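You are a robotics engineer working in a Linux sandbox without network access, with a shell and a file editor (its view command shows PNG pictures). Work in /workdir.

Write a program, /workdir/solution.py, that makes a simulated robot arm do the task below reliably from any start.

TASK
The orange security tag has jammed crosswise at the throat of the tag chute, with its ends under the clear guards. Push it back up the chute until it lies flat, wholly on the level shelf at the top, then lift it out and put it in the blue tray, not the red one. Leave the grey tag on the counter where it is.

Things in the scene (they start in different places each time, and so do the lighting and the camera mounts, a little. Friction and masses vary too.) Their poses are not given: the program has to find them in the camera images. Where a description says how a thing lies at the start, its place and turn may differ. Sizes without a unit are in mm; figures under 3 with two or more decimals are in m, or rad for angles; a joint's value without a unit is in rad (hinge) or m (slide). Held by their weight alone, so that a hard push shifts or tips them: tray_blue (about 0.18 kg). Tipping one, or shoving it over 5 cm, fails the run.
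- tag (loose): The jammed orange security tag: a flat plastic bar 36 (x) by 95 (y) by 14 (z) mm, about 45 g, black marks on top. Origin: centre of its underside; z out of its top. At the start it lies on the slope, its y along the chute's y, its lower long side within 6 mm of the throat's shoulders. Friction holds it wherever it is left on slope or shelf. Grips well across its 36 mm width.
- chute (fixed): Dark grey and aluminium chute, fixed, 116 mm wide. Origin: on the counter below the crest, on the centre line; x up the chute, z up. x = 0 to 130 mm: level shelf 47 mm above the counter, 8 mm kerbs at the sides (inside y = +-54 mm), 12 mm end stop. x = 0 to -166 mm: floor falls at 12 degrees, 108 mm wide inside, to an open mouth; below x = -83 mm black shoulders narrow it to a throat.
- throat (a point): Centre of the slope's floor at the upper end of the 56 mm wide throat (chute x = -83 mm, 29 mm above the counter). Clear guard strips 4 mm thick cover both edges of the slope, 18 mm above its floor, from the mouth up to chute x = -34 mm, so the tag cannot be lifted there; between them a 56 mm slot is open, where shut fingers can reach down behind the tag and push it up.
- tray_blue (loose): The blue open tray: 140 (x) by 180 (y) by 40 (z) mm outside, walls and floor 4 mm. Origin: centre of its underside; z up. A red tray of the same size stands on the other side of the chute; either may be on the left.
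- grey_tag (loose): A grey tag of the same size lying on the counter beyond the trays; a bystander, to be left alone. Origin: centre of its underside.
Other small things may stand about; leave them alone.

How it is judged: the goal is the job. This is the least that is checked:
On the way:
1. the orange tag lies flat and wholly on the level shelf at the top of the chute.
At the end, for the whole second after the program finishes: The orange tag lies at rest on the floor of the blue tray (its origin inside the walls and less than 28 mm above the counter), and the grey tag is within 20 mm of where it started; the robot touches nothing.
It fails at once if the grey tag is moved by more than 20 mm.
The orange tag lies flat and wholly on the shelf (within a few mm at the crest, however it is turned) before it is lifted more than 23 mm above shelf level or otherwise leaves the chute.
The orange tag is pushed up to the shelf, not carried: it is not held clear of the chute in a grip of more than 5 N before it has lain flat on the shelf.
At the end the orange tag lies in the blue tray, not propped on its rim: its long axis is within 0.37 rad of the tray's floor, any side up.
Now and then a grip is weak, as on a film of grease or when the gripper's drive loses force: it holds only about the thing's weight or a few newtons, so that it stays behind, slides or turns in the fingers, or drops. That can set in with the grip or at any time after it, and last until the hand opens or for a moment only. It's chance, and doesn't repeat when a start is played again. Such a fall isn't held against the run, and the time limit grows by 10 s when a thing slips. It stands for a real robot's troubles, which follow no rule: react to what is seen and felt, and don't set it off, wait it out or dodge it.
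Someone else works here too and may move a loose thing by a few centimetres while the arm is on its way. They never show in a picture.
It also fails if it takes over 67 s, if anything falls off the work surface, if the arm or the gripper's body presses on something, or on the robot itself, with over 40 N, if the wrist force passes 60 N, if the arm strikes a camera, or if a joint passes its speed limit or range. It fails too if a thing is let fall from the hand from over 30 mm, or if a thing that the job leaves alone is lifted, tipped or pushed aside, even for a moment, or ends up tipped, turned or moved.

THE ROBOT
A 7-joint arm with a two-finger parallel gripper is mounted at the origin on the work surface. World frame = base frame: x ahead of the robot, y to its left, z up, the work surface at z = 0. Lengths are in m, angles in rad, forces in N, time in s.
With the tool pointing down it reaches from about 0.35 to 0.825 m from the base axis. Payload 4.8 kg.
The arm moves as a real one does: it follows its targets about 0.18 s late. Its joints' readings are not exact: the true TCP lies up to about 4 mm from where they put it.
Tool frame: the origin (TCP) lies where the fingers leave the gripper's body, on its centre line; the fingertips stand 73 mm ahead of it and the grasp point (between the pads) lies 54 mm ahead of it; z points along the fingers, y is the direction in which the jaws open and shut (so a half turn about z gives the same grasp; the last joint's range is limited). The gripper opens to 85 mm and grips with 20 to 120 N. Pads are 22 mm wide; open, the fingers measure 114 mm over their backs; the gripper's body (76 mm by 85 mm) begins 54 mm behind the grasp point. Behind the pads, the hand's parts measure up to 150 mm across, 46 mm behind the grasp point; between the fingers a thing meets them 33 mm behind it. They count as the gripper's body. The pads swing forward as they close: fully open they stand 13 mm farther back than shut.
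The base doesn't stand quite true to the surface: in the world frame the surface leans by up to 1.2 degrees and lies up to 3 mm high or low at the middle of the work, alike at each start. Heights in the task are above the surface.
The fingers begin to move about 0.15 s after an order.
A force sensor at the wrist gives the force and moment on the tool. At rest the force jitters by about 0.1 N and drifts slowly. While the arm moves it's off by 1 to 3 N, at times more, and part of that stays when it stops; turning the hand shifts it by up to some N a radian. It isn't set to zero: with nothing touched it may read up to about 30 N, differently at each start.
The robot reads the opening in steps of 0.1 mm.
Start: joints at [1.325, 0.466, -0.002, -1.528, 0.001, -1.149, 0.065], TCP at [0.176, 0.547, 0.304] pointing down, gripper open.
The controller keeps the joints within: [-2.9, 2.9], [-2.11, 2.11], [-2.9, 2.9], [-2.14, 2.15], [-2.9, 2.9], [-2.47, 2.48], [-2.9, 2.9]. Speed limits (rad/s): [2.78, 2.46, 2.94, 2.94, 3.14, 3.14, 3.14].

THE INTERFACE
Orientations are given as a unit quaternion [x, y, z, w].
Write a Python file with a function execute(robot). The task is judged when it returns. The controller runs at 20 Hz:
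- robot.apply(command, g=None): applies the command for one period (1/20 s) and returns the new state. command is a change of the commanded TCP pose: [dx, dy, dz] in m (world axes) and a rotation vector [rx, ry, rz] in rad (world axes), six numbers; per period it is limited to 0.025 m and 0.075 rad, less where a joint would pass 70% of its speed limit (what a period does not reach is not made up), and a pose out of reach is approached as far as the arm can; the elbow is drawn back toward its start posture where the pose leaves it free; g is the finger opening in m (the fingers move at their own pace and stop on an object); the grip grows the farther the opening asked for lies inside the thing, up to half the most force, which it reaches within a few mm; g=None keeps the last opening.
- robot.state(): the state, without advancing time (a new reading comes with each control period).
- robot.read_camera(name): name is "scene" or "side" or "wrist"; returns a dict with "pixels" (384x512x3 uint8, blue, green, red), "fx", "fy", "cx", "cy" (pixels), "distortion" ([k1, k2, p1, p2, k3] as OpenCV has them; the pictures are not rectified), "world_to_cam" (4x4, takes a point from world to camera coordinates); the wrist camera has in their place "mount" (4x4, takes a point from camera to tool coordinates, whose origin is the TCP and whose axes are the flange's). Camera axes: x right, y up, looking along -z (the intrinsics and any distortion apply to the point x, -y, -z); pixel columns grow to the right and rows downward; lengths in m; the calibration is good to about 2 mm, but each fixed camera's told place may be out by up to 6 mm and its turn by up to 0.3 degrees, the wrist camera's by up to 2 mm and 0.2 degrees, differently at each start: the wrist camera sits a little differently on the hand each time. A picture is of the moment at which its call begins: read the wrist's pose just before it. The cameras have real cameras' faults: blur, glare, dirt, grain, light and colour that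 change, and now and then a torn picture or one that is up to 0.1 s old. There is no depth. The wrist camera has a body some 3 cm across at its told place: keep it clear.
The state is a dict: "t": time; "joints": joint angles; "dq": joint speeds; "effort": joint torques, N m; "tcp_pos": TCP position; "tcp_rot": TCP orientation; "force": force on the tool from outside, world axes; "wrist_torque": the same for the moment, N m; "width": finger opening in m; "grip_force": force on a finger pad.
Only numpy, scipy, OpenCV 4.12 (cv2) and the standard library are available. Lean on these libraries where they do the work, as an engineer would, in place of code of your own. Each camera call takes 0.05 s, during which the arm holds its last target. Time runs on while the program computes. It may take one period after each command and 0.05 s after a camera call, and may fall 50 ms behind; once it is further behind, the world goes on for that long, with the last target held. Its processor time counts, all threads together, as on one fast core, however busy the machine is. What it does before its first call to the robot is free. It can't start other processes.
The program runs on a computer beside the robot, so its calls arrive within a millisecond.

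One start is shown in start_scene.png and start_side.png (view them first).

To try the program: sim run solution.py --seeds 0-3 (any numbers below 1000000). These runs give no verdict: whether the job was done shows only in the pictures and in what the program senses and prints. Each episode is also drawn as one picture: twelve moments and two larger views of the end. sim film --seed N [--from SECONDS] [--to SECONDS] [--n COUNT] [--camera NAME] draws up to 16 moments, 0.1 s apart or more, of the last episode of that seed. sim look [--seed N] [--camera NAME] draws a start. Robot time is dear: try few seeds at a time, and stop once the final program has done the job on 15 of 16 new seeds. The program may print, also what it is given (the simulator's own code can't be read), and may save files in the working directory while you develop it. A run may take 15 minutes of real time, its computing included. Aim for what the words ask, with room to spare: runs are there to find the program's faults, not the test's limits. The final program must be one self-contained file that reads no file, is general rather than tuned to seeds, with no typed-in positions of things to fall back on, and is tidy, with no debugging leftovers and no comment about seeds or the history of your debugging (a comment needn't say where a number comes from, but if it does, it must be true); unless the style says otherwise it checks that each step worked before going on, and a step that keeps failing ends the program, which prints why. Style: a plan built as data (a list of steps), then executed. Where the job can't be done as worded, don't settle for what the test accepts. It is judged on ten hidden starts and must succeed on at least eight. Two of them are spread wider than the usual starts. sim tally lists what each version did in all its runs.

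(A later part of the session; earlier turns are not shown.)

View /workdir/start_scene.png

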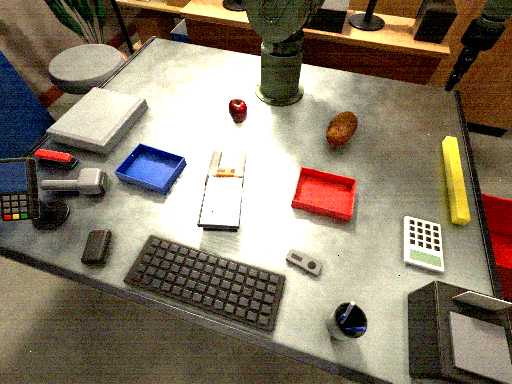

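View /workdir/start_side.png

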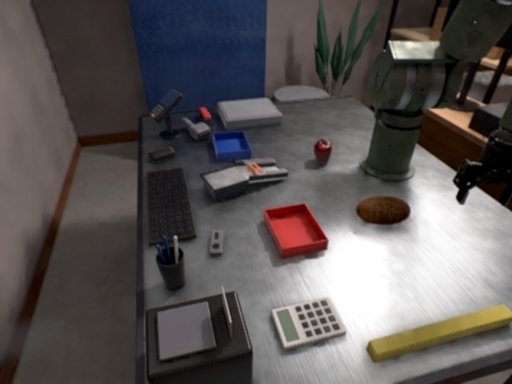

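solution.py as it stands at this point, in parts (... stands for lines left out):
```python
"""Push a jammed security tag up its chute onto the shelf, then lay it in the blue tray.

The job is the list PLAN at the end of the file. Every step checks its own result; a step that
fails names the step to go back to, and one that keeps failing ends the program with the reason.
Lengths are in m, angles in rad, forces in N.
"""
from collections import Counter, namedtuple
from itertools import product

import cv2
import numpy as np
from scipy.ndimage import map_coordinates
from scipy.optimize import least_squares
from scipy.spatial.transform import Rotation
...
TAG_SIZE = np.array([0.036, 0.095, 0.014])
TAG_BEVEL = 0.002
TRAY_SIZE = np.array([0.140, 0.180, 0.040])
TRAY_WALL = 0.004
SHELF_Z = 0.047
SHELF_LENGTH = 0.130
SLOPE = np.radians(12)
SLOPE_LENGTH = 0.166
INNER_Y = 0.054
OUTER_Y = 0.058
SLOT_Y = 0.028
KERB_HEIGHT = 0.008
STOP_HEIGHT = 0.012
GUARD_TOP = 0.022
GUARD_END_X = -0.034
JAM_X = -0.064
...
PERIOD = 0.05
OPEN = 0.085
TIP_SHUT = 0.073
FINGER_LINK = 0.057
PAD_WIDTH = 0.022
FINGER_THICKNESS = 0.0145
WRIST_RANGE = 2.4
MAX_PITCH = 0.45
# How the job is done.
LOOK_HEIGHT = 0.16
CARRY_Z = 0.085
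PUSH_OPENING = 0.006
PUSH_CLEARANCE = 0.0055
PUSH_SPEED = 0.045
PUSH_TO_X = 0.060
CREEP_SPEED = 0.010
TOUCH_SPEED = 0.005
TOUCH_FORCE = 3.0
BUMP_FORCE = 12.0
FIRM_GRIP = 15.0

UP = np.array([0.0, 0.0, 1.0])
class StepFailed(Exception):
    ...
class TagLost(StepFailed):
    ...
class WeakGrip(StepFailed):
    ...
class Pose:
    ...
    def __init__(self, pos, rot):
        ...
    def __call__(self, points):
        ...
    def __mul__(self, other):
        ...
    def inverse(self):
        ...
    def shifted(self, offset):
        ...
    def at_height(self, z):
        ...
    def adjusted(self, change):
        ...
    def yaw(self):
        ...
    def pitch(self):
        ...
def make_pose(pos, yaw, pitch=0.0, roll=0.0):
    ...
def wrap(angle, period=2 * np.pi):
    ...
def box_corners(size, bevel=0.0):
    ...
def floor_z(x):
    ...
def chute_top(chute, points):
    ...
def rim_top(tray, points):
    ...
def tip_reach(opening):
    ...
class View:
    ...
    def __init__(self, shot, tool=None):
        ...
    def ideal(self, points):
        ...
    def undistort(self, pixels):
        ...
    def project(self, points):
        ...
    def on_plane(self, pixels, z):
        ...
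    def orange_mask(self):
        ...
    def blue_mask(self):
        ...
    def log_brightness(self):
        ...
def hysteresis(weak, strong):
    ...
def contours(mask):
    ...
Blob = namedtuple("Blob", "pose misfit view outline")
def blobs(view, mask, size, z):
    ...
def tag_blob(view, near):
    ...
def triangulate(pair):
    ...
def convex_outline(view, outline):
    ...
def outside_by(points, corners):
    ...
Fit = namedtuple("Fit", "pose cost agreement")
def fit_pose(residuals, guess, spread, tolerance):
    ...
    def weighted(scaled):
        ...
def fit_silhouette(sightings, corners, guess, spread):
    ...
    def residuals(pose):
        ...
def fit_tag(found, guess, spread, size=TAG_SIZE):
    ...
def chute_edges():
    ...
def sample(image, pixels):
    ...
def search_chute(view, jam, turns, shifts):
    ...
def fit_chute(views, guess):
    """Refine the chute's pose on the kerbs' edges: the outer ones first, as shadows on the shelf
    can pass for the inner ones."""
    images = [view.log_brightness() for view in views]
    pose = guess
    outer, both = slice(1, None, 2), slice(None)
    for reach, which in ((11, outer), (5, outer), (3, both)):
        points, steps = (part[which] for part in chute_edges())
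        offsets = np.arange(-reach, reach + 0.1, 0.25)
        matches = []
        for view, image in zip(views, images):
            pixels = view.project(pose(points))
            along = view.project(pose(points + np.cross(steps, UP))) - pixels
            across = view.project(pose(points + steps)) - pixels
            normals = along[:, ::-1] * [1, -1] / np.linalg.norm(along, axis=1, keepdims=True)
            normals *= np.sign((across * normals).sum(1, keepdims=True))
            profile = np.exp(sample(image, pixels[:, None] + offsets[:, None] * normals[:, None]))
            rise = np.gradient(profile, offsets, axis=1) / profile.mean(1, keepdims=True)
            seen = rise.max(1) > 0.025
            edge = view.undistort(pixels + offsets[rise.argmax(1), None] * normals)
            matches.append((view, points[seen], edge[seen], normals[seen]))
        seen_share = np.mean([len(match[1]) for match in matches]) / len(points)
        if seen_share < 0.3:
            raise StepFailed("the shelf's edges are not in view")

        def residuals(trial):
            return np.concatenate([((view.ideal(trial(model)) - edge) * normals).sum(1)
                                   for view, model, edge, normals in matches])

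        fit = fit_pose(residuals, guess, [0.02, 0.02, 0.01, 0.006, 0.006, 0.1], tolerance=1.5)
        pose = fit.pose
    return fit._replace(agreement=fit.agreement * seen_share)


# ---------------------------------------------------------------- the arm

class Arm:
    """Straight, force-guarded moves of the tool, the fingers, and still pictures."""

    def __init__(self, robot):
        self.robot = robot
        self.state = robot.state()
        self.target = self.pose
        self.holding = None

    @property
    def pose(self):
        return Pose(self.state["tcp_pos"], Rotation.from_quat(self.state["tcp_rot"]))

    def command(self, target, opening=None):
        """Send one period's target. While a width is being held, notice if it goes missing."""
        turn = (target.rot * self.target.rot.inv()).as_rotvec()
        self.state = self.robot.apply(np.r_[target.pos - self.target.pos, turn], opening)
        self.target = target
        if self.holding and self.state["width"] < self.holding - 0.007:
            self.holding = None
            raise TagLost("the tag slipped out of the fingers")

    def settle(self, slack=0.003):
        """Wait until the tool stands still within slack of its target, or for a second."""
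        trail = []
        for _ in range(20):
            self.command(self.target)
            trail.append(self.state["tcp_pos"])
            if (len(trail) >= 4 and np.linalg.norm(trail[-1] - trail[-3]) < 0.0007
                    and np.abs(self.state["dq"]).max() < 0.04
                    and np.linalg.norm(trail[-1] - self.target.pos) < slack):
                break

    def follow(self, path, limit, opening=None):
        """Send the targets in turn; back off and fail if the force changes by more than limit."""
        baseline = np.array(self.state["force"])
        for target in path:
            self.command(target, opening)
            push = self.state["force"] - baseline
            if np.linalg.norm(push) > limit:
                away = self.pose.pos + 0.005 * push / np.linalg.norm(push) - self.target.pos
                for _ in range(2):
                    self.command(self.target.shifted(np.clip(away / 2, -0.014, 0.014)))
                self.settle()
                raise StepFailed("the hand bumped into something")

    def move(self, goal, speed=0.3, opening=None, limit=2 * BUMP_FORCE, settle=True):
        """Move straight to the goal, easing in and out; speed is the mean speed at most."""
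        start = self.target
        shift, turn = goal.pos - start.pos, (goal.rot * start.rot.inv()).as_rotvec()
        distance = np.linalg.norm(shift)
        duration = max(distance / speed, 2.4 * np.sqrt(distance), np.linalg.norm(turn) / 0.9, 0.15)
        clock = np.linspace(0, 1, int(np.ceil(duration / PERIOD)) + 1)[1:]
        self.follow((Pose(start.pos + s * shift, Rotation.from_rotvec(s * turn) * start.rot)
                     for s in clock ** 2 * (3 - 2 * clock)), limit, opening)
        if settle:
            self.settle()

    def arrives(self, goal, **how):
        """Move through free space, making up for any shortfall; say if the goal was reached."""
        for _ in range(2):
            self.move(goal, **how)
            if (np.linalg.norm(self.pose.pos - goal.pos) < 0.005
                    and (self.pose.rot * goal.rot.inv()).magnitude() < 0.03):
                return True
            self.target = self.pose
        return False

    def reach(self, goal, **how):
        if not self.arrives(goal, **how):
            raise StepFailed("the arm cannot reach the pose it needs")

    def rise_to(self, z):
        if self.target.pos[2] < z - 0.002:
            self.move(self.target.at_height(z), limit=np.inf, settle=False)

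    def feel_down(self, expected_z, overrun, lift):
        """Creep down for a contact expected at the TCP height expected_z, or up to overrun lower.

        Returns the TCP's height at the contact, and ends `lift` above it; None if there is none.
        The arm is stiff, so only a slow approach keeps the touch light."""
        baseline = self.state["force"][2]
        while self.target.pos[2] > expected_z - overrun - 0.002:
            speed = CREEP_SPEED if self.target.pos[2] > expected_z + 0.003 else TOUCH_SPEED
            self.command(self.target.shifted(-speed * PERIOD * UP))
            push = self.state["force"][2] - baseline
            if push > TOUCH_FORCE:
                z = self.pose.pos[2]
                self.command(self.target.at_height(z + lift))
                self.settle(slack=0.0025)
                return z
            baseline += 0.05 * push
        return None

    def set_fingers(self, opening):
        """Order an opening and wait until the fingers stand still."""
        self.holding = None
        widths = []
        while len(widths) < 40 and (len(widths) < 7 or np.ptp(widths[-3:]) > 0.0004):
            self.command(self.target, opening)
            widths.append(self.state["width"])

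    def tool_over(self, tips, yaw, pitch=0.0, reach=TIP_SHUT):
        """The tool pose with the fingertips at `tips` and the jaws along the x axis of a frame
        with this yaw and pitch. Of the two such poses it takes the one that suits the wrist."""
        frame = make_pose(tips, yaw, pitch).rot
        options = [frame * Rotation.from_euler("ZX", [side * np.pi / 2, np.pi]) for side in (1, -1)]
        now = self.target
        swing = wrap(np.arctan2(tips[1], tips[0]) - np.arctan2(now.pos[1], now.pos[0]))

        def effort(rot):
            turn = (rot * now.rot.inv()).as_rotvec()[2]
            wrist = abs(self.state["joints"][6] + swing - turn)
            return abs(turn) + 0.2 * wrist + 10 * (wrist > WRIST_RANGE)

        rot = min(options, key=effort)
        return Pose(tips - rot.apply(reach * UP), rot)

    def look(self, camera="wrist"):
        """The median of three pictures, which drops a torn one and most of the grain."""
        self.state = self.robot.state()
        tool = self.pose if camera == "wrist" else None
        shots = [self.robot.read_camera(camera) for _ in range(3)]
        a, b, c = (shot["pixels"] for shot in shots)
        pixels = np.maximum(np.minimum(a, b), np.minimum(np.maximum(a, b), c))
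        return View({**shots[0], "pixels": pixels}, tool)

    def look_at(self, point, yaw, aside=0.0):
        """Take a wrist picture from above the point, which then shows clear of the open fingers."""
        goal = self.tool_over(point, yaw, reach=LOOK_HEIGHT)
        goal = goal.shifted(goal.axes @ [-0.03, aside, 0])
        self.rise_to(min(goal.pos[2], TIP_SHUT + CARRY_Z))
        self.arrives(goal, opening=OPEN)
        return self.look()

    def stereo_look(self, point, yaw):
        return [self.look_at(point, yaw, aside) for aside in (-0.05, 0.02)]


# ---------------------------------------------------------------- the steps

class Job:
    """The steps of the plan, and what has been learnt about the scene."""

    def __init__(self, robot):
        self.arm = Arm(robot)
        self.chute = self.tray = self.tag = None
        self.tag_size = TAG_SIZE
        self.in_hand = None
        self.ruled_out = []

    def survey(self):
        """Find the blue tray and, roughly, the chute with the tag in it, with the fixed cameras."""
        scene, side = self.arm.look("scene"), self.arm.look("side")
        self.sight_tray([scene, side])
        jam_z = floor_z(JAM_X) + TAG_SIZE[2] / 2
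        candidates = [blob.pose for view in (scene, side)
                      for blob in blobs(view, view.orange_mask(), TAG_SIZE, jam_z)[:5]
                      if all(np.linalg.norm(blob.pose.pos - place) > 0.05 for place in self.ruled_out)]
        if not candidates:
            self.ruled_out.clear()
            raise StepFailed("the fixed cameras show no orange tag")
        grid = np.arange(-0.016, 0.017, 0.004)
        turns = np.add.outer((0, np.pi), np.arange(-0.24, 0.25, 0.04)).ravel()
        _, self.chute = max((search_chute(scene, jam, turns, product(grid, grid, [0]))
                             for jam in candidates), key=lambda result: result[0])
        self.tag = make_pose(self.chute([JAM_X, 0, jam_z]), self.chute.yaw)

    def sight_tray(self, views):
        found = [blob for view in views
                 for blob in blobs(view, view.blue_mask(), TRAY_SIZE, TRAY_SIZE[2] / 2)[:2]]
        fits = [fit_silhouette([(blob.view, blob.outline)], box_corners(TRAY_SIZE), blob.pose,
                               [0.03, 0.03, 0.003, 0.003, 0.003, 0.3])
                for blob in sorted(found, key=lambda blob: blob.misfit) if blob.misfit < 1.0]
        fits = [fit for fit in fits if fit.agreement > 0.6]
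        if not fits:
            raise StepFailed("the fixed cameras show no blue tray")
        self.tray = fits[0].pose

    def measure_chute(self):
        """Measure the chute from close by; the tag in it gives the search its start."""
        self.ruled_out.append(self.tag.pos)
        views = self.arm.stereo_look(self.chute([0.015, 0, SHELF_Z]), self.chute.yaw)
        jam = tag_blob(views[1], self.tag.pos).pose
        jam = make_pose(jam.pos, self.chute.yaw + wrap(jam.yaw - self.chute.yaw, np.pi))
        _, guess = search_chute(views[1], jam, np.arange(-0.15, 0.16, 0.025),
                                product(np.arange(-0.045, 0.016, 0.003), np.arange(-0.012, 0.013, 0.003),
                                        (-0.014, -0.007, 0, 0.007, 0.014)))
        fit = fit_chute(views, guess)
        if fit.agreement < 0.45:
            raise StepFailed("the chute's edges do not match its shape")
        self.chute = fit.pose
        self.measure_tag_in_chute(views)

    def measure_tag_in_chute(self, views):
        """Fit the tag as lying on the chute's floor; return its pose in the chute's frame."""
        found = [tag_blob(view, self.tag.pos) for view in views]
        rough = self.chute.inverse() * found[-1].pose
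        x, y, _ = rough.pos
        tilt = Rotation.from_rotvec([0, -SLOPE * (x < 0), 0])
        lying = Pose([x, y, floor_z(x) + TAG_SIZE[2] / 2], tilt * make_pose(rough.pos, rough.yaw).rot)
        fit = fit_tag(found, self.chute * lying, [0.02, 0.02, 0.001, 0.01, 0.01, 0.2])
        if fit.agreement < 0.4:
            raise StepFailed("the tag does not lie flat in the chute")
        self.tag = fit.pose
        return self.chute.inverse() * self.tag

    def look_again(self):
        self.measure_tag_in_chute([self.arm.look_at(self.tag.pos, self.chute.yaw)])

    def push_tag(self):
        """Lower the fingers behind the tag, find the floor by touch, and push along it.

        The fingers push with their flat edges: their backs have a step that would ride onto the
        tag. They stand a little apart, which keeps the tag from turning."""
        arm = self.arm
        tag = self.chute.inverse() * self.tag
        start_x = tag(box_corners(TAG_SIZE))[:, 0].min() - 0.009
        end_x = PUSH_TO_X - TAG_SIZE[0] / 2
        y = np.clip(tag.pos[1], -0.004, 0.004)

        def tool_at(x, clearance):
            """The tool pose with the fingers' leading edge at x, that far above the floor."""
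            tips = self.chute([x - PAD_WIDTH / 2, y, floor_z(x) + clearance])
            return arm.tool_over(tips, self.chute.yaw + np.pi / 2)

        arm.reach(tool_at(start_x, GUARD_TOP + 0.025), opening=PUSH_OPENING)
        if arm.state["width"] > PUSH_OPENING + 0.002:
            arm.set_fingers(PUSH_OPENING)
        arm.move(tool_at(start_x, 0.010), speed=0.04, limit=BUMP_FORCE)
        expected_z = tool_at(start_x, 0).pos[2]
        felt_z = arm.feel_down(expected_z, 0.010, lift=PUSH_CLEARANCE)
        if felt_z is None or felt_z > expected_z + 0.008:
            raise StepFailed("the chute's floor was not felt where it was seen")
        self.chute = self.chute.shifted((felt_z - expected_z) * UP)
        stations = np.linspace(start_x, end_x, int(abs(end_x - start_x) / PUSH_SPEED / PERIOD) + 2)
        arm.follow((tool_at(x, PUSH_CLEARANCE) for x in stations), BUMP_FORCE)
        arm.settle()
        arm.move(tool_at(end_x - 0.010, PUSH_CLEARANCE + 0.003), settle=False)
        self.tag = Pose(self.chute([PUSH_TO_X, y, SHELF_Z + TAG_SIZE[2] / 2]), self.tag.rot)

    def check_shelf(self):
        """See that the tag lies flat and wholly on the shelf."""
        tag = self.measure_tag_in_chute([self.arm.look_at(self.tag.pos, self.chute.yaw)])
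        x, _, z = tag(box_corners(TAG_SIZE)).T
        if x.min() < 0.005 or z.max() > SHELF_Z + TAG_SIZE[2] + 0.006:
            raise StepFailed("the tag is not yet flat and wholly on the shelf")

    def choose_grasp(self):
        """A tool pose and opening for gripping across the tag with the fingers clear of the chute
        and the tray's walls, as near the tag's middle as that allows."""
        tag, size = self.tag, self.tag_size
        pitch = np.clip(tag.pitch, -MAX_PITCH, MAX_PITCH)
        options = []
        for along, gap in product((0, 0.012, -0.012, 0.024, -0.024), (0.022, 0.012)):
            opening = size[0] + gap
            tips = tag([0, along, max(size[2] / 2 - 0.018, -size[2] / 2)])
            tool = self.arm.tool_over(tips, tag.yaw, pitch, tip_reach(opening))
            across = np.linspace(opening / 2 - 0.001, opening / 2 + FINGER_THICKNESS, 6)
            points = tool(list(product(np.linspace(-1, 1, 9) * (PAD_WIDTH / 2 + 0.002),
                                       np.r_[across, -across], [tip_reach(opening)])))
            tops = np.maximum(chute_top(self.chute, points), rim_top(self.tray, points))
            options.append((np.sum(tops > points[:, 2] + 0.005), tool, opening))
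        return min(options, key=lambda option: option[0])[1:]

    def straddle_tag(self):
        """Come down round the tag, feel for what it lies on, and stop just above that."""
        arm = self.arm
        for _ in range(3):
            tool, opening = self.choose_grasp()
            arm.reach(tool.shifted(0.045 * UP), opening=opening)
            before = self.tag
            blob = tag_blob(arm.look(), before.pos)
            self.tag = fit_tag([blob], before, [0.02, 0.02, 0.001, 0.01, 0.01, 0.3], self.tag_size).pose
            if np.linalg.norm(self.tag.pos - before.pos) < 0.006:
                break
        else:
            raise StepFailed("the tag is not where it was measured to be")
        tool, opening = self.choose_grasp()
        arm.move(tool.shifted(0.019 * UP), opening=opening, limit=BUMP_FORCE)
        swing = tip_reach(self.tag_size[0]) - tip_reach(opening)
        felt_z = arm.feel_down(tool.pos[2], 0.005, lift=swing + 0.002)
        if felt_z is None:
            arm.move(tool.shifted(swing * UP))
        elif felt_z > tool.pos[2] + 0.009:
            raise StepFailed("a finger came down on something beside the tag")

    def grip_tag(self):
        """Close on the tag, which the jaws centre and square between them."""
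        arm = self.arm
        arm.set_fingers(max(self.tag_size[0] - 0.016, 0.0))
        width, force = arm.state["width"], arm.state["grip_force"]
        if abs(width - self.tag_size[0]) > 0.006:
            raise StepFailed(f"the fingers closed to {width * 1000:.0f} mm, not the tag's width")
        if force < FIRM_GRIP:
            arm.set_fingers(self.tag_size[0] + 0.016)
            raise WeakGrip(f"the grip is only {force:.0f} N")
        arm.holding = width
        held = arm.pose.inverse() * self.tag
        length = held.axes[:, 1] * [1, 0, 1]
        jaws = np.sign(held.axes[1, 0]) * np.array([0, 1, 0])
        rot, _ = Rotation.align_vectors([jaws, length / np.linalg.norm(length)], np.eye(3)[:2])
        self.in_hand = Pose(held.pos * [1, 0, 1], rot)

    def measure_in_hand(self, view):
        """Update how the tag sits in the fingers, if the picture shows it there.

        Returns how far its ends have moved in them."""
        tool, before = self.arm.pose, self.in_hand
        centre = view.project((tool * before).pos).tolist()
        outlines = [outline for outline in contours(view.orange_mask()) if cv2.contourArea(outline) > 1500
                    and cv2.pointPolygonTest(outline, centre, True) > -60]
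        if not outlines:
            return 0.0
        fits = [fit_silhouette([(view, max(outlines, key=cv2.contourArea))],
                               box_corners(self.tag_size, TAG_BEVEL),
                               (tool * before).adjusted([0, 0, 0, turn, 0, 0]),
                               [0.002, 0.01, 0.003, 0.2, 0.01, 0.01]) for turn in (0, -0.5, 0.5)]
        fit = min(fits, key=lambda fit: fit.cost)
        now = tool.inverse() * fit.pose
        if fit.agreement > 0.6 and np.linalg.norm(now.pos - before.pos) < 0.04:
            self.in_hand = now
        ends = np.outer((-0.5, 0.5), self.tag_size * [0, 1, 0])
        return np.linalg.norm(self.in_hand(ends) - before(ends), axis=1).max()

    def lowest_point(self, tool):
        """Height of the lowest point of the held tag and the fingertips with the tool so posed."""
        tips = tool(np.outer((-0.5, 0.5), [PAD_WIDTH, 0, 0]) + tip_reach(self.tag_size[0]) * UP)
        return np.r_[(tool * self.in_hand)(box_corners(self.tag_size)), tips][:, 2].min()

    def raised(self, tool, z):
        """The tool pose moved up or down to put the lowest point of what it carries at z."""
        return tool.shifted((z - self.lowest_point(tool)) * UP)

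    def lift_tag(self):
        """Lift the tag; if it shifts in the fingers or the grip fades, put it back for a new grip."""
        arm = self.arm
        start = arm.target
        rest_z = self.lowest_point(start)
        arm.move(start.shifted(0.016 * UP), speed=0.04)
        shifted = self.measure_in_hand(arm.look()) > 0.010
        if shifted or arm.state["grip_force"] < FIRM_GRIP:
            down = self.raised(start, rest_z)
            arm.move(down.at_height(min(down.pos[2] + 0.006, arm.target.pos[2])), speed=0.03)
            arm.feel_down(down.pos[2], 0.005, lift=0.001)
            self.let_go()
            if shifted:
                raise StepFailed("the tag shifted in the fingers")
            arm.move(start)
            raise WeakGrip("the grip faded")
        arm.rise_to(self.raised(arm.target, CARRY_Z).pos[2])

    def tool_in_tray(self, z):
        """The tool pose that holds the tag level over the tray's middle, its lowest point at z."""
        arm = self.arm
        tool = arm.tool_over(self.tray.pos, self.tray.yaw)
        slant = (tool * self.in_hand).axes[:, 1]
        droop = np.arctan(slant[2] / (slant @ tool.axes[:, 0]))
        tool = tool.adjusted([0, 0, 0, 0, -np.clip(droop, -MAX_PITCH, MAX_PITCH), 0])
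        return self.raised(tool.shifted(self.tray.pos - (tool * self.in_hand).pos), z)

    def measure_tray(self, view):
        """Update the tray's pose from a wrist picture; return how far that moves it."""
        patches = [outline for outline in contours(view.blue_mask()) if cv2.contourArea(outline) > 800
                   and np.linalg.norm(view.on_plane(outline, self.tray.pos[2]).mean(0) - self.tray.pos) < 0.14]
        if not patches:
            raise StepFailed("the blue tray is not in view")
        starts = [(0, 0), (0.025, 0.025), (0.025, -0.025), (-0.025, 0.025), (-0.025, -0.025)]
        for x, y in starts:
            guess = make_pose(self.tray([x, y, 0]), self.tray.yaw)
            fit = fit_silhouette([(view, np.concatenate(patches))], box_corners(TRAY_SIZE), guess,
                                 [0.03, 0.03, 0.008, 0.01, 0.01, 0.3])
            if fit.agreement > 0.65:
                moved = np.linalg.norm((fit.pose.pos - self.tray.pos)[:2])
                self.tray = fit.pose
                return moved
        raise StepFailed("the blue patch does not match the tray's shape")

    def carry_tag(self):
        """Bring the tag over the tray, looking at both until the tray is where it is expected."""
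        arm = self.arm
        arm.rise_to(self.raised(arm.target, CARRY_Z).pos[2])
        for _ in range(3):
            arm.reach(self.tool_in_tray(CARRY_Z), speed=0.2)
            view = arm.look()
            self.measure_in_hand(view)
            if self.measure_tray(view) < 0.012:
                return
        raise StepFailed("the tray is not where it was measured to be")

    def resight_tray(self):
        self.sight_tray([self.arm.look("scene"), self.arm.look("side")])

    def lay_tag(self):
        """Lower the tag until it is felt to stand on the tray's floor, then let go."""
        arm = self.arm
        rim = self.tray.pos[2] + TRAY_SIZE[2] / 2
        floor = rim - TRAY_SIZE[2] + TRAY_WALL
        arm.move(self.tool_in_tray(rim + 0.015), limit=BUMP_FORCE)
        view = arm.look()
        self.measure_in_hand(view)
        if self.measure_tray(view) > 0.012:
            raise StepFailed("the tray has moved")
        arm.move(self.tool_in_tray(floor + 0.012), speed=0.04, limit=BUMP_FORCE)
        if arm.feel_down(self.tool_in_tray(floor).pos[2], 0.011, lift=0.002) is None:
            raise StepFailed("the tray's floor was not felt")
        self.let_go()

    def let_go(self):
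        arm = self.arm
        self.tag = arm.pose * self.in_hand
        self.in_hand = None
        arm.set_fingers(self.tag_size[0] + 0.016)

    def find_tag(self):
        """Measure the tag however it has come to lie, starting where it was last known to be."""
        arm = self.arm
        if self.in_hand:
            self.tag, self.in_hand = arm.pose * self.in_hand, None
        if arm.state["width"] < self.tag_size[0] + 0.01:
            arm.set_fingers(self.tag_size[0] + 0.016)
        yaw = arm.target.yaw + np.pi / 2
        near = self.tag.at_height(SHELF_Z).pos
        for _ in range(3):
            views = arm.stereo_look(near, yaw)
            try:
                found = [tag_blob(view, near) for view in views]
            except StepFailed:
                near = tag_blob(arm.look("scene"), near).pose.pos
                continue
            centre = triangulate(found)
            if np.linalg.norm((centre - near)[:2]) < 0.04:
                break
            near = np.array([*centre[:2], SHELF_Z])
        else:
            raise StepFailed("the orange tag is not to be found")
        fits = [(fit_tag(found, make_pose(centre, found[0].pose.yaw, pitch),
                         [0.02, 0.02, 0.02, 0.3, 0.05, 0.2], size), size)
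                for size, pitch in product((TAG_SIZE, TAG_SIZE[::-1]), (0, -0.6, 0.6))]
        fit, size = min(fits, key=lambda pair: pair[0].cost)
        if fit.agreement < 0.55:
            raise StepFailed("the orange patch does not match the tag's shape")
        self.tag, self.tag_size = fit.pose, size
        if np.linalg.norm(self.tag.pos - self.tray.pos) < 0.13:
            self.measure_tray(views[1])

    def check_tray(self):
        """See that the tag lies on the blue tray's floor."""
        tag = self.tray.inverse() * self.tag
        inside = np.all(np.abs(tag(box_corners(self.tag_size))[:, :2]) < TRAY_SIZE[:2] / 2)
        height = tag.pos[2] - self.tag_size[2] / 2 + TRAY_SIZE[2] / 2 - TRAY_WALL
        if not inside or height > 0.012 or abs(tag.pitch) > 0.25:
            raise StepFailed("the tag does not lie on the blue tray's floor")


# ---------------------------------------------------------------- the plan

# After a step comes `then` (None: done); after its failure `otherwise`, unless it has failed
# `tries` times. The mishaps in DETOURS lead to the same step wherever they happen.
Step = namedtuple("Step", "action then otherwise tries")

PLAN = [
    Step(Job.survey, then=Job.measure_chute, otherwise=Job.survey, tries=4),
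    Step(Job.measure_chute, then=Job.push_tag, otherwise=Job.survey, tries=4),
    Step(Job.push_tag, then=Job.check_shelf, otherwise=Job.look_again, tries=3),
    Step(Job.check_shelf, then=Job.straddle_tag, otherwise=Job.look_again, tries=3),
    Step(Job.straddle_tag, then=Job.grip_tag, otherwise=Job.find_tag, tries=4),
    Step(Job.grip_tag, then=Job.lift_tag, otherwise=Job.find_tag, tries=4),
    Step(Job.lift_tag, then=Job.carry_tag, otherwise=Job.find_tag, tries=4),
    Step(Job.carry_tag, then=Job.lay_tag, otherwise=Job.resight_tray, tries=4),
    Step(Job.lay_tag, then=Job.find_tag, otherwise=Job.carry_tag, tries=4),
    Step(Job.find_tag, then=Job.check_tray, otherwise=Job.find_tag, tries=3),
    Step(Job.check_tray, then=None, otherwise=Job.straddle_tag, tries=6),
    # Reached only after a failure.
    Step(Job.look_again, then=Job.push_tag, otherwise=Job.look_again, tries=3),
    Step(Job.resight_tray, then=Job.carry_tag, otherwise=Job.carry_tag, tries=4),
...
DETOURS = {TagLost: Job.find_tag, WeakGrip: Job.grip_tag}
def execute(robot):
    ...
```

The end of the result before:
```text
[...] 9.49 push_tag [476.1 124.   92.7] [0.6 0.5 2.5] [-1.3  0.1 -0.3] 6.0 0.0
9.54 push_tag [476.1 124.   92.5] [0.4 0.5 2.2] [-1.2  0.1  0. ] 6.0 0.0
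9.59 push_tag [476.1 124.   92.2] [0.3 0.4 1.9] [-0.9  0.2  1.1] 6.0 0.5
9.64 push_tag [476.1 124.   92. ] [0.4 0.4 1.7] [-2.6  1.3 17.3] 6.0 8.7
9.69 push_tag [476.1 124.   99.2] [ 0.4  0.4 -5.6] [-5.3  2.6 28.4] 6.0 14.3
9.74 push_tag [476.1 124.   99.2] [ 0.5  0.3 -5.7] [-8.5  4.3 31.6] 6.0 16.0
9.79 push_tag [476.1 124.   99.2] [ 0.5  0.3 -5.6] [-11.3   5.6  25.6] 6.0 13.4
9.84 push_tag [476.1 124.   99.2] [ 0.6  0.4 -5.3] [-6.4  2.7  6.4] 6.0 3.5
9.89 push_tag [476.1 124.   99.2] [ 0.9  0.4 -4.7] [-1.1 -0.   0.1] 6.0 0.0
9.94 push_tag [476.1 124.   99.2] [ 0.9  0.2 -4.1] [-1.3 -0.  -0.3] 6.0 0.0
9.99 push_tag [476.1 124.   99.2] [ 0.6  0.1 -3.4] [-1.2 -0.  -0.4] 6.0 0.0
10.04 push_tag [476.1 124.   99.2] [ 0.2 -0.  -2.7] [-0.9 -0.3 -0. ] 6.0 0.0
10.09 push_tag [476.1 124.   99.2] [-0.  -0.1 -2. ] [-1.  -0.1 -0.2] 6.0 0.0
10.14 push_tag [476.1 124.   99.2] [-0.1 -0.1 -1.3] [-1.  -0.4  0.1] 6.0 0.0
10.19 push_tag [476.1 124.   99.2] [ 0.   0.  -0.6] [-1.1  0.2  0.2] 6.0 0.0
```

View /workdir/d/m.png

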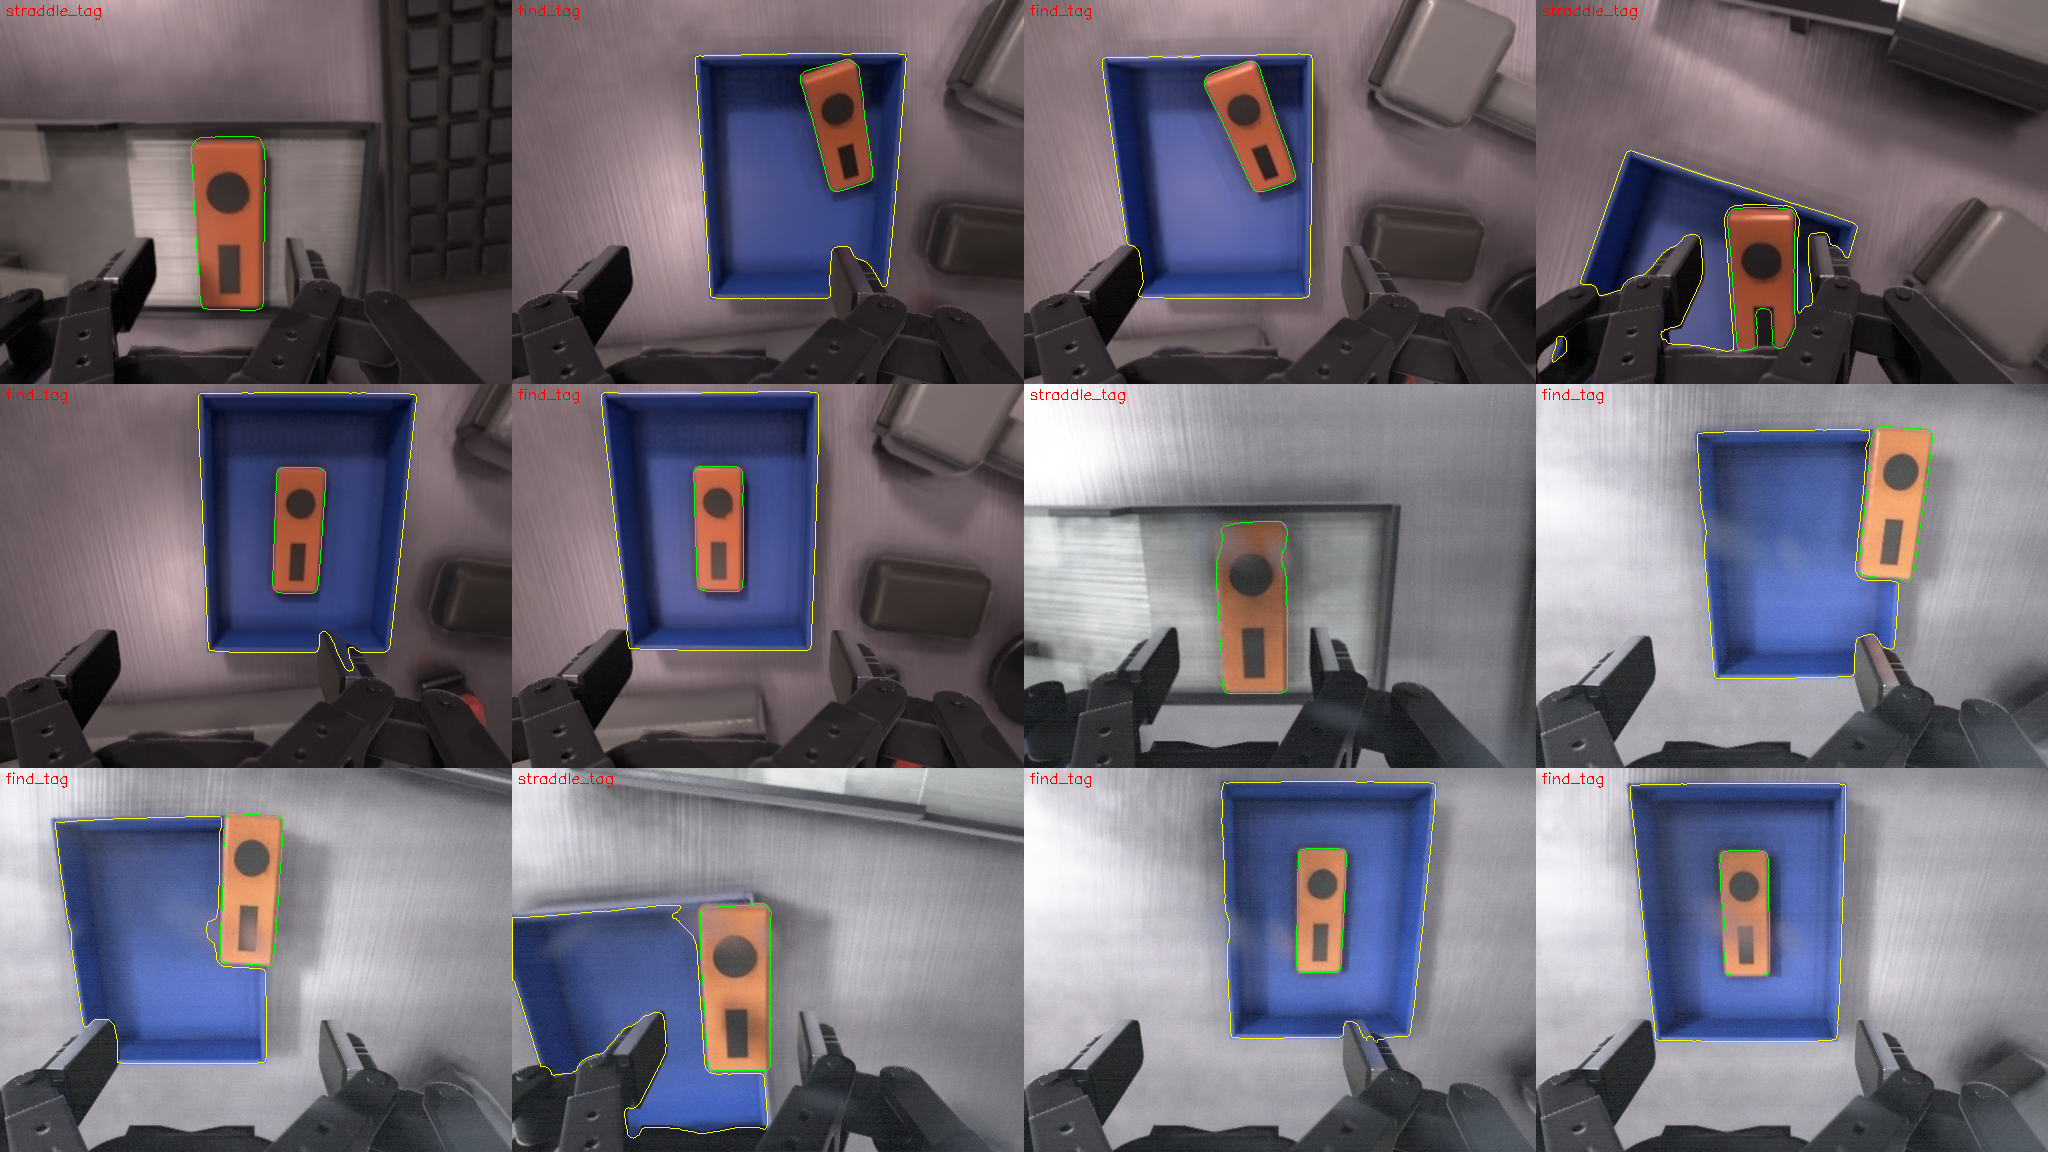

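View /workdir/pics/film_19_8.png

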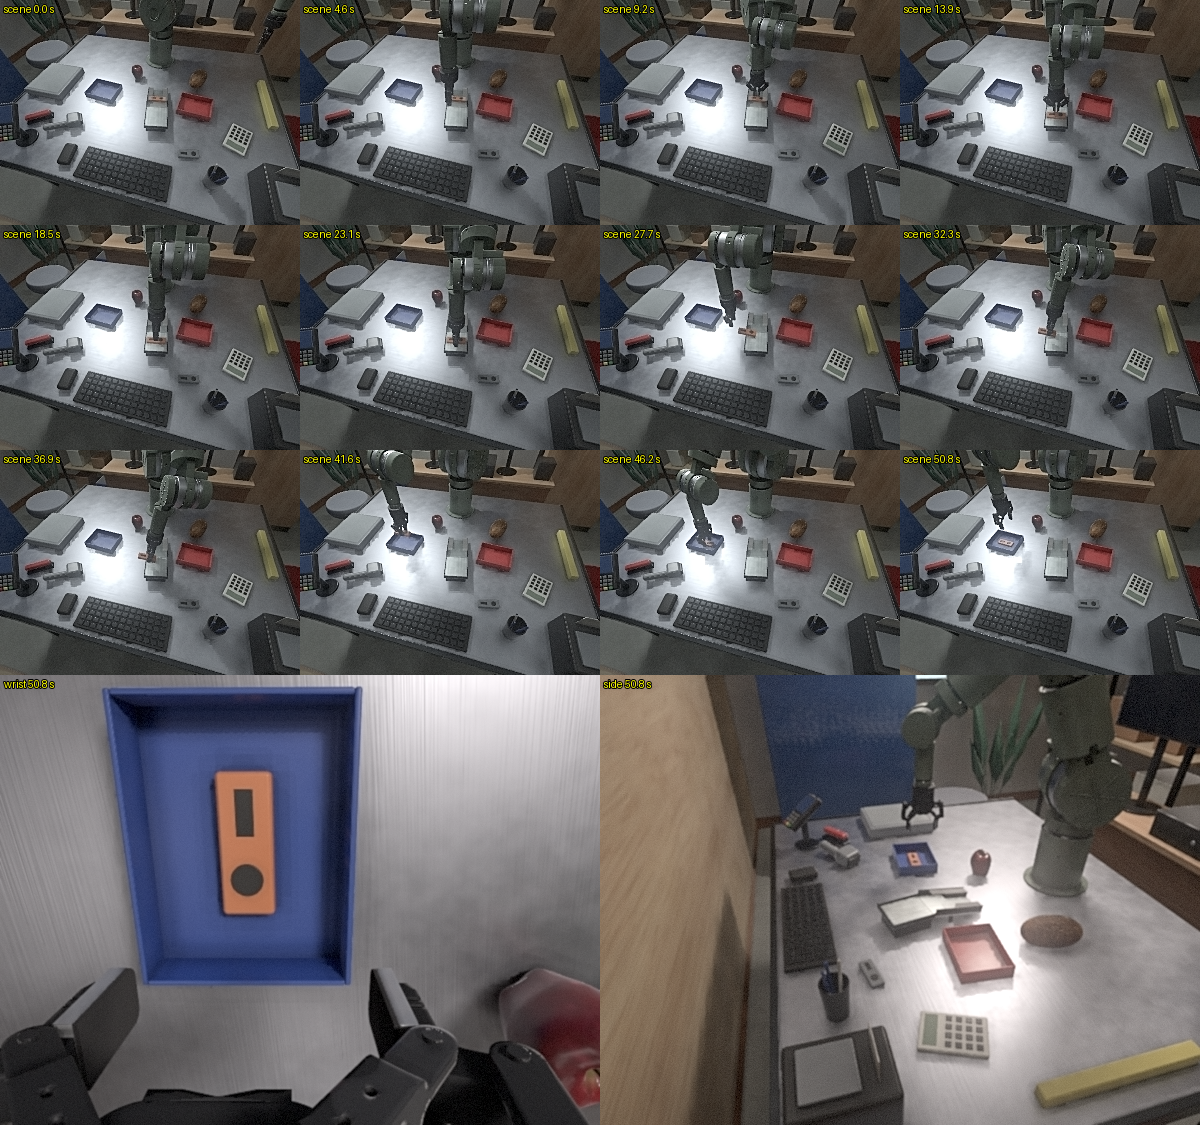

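```bash
cd /workdir; python3 - <<'E'
s=open('solution.py').read()
def rep(a,b):
    global s
    assert s.count(a)==1,a
    s=s.replace(a,b)
def block(a,b,new):
    global s
    i=s.index(a); j=s.index(b,i); s=s[:i]+new+s[j:]
rep("CREEP_SPEED = 0.010","CREEP_SPEED = 0.009")
rep("expected_z + 0.003 else","expected_z + 0.005 else")
rep("floor + 0.012)","floor + 0.013)")
block("        found = [blob for view in views\n","    def measure_chute",'''        rated = []
        for view in views:
            for blob in blobs(view, view.blue_mask(), TRAY_SIZE, TRAY_SIZE[2] / 2)[:2]:
                with suppress(StepFailed):
                    fit = fit_silhouette([(view, blob.outline)], box_corners(TRAY_SIZE), blob.pose,
                                         [0.03, 0.03, 0.003, 0.003, 0.003, 0.3])
                    rated.append((fit.agreement - 0.3 * blob.misfit, fit.pose))
        rating, tray = max(rated, key=lambda pair: pair[0], default=(0, None))
        if rating < 0.25:
            raise StepFailed("the fixed cameras show no blue tray")
        self.tray = tray

''')
rep("from itertools import product","from contextlib import suppress\nfrom itertools import product")
rep('''"""Fit the tag as lying on the chute's floor; return its pose in the chute's frame."""''','''"""Fit the tag as lying on the chute's floor."""''')
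block("        return self.chute.inverse() * self.tag\n","    def push_tag","\n")
rep('''        start_x = tag(box_corners(TAG_SIZE))[:, 0].min() - 0.009
        end_x = PUSH_TO_X - TAG_SIZE[0] / 2
''','''        span = tag(box_corners(TAG_SIZE))[:, 0]
        start_x = span.min() - 0.009
        end_x = PUSH_TO_X - np.ptp(span) / 2
''')
block("    def check_shelf","        if x.min()",'''    def look_in_chute(self):
        self.measure_tag_in_chute([self.arm.look_at(self.tag.pos, self.chute.yaw)])

    def check_shelf(self):
        """See that the tag lies flat and wholly on the shelf."""
        x, _, z = (self.chute.inverse() * self.tag)(box_corners(TAG_SIZE)).T
''')
rep('''    Step(Job.push_tag, then=Job.check_shelf, otherwise=Job.look_again, tries=3),
    Step(Job.check_shelf, then=Job.straddle_tag, otherwise=Job.look_again, tries=3),
''','''    Step(Job.push_tag, then=Job.look_in_chute, otherwise=Job.look_in_chute, tries=3),
    Step(Job.look_in_chute, then=Job.check_shelf, otherwise=Job.look_in_chute, tries=3),
    Step(Job.check_shelf, then=Job.straddle_tag, otherwise=Job.push_tag, tries=4),
''')
rep('''    Step(Job.look_again, then=Job.push_tag, otherwise=Job.look_again, tries=3),
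''','')
open('solution.py','w').write(s)
E
mkdir -p L; for s in $(seq 100 139); do for c in scene side; do f=$(sim look --seed $s --camera $c | awk '{print $2}'); mv $f L/${s}_$c.png; done; done
cat > t5.py <<'E'
from solution import *
import solution as S
import pickle,glob
np.set_printoptions(precision=3,suppress=True,linewidth=200)
D=[pickle.load(open(f,'rb')) for f in sorted(glob.glob('d/q_*'))]
cal=D[1]
class A:
    def look(s,n): return View({**cal[n][0],'pixels':cv2.imread(f'L/{seed}_{n}.png')})
o=S.search_chute; sc=[]
def f(*a):
    r=o(*a); sc.append(round(r[0],2)); return r
S.search_chute=f
ims=[]
for seed in range(100,140):
    j=Job.__new__(Job); j.arm=A(); j.ruled_out=[]; sc.clear()
    im=cv2.imread(f'L/{seed}_scene.png')
    try:
        j.survey(); v=j.arm.look('scene')
        for p in v.project(j.chute(chute_edges()[0])): cv2.circle(im,tuple(p.astype(int)),0,(0,255,0))
        cv2.polylines(im,[cv2.convexHull(v.project(j.tray(box_corners(TRAY_SIZE))).astype(np.int32))],True,(0,255,255))
        print(seed,[float(x) for x in sc],j.chute.pos,round(j.chute.yaw,2),j.tray.pos)
    except StepFailed as e: print(seed,e)
    ims.append(im[90:290,70:450])
cv2.imwrite('d/m.png',np.vstack([np.hstack(ims[i:i+5]) for i in range(0,40,5)]))
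E
python3 t5.py
```

View /workdir/d/m.png

```text
100 [0.4699999988079071, 0.20000000298023224, 0.03999999910593033] [ 0.599 -0.09   0.   ] -0.23 [ 0.45  -0.233  0.02 ]
101 [0.46000000834465027, 0.17000000178813934] [0.616 0.097 0.   ] -0.03 [ 0.439 -0.285  0.018]
102 [0.07999999821186066, 0.11999999731779099] [ 0.534 -0.042  0.   ] 0.02 [0.449 0.219 0.018]
103 [0.05000000074505806, 0.38999998569488525, 0.4699999988079071, 0.05000000074505806, 0.05999999865889549] [ 0.514 -0.112 -0.   ] 0.23 [0.567 0.219 0.018]
104 [0.5, 0.05999999865889549] [ 0.544 -0.032  0.   ] -0.26 [ 0.48  -0.299  0.019]
105 [0.4399999976158142, 0.05999999865889549] [0.554 0.111 0.   ] -0.02 [0.536 0.337 0.018]
106 [0.029999999329447746, 0.11999999731779099, 0.1599999964237213, 0.05999999865889549, 0.019999999552965164] [0.482 0.25  0.   ] 1.57 [ 0.526 -0.292  0.021]
107 [0.30000001192092896, 0.09000000357627869, 0.15000000596046448, 0.009999999776482582] [ 0.51  -0.013  0.   ] 0.11 [ 0.525 -0.265  0.019]
108 [0.49000000953674316, 0.10000000149011612] [ 0.509 -0.039  0.   ] -0.16 [0.624 0.418 0.018]
109 [0.30000001192092896, 0.029999999329447746, 0.029999999329447746] [0.613 0.121 0.   ] -0.16 [ 0.441 -0.374  0.02 ]
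110 [0.41999998688697815, 0.10999999940395355] [ 0.572 -0.068  0.   ] -0.01 [ 0.534 -0.355  0.021]
111 [0.47999998927116394] [ 0.609 -0.105  0.   ] -0.02 [ 0.327 -0.31   0.019]
112 [0.019999999552965164, 0.44999998807907104, 0.09000000357627869] [0.497 0.053 0.   ] -0.35 [0.518 0.34  0.018]
113 [0.3499999940395355, 0.18000000715255737, 0.20999999344348907, 0.07000000029802322, 0.12999999523162842] [0.646 0.01  0.   ] 0.02 [0.482 0.321 0.02 ]
114 [0.019999999552965164, 0.3499999940395355, 0.14000000059604645] [ 0.552 -0.146  0.   ] 0.15 [0.437 0.347 0.019]
115 [0.25999999046325684, 0.03999999910593033, 0.09000000357627869] [0.582 0.044 0.   ] 0.24 [ 0.575 -0.341  0.019]
116 [0.44999998807907104, 0.14000000059604645, 0.09000000357627869] [ 0.599  0.034 -0.   ] 0.19 [0.541 0.331 0.018]
117 [0.029999999329447746, 0.36000001430511475, 0.05000000074505806, 0.3100000023841858] [ 0.588 -0.161  0.   ] -0.11 [ 0.486 -0.352  0.021]
118 [0.41999998688697815, 0.09000000357627869] [0.564 0.11  0.   ] -0.25 [0.604 0.406 0.017]
119 [0.07000000029802322] [0.384 0.008 0.   ] 2.98 [ 0.438 -0.263  0.019]
120 [0.3799999952316284, 0.10999999940395355, 0.05000000074505806] [0.571 0.012 0.   ] 0.12 [ 0.38  -0.222  0.019]
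121 [0.20999999344348907, 0.03999999910593033, 0.15000000596046448] [ 0.537 -0.002 -0.   ] -0.17 [ 0.6   -0.311  0.02 ]
122 [0.4000000059604645, 0.15000000596046448, 0.009999999776482582] [ 0.563 -0.055  0.   ] -0.21 [0.53  0.352 0.018]
123 [0.019999999552965164, 0.009999999776482582] [ 0.609 -0.069  0.   ] -0.34 [0.62  0.354 0.019]
124 [0.49000000953674316, 0.07999999821186066, 0.03999999910593033] [0.638 0.128 0.   ] 0.15 [0.576 0.381 0.018]
125 [0.4399999976158142, 0.05000000074505806, 0.10999999940395355] [ 0.605  0.094 -0.   ] -0.21 [ 0.57  -0.21   0.019]
126 [0.4099999964237213, 0.09000000357627869] [0.603 0.132 0.   ] 0.23 [ 0.481 -0.35   0.022]
127 [0.019999999552965164, 0.019999999552965164, 0.1599999964237213] [ 0.479 -0.115 -0.   ] -0.11 [ 0.502 -0.292  0.019]
128 [0.029999999329447746, 0.25999999046325684, 0.05999999865889549, 0.03999999910593033] [0.537 0.106 0.   ] -0.05 [0.337 0.355 0.019]
129 [0.41999998688697815, 0.15000000596046448, 0.029999999329447746, 0.15000000596046448, 0.07000000029802322, 0.10999999940395355, 0.05000000074505806] [ 0.546 -0.114  0.   ] 0.2 [0.52  0.224 0.018]
130 [0.4399999976158142, 0.029999999329447746, 0.11999999731779099, 0.12999999523162842] [ 0.583 -0.097  0.   ] -0.1 [ 0.516 -0.28   0.019]
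131 [0.4300000071525574, 0.17000000178813934, 0.2199999988079071, 0.09000000357627869, 0.2199999988079071] [0.622 0.067 0.   ] -0.13 [ 0.478 -0.313  0.018]
132 [0.47999998927116394, 0.47999998927116394] [ 0.586 -0.001  0.   ] 0.22 [0.529 0.179 0.02 ]
133 [0.28999999165534973, 0.1899999976158142, 0.5, 0.10000000149011612, 0.1599999964237213] [ 0.601 -0.042  0.   ] 0.02 [0.484 0.289 0.018]
134 [0.11999999731779099, 0.5, 0.07999999821186066] [ 0.642  0.002 -0.   ] 0.17 [0.556 0.183 0.019]
135 [0.07999999821186066, 0.15000000596046448, 0.09000000357627869, 0.07000000029802322, 0.07999999821186066, 0.05999999865889549] [0.174 0.638 0.   ] 1.88 [0.541 0.363 0.017]
136 [0.47999998927116394, 0.029999999329447746, 0.07000000029802322, 0.14000000059604645] [ 0.554 -0.062  0.   ] -0.11 [0.462 0.292 0.02 ]
137 [0.38999998569488525, 0.07999999821186066, 0.029999999329447746] [ 0.547 -0.083  0.   ] 0.08 [ 0.422 -0.329  0.02 ]
138 [0.4399999976158142, 0.05000000074505806] [ 0.519 -0.053  0.   ] 0.28 [ 0.408 -0.299  0.021]
139 [0.14000000059604645, 0.019999999552965164, 0.49000000953674316, 0.029999999329447746, 0.1599999964237213, 0.05999999865889549] [0.497 0.05  0.   ] -0.31 [0.45  0.25  0.019]
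```

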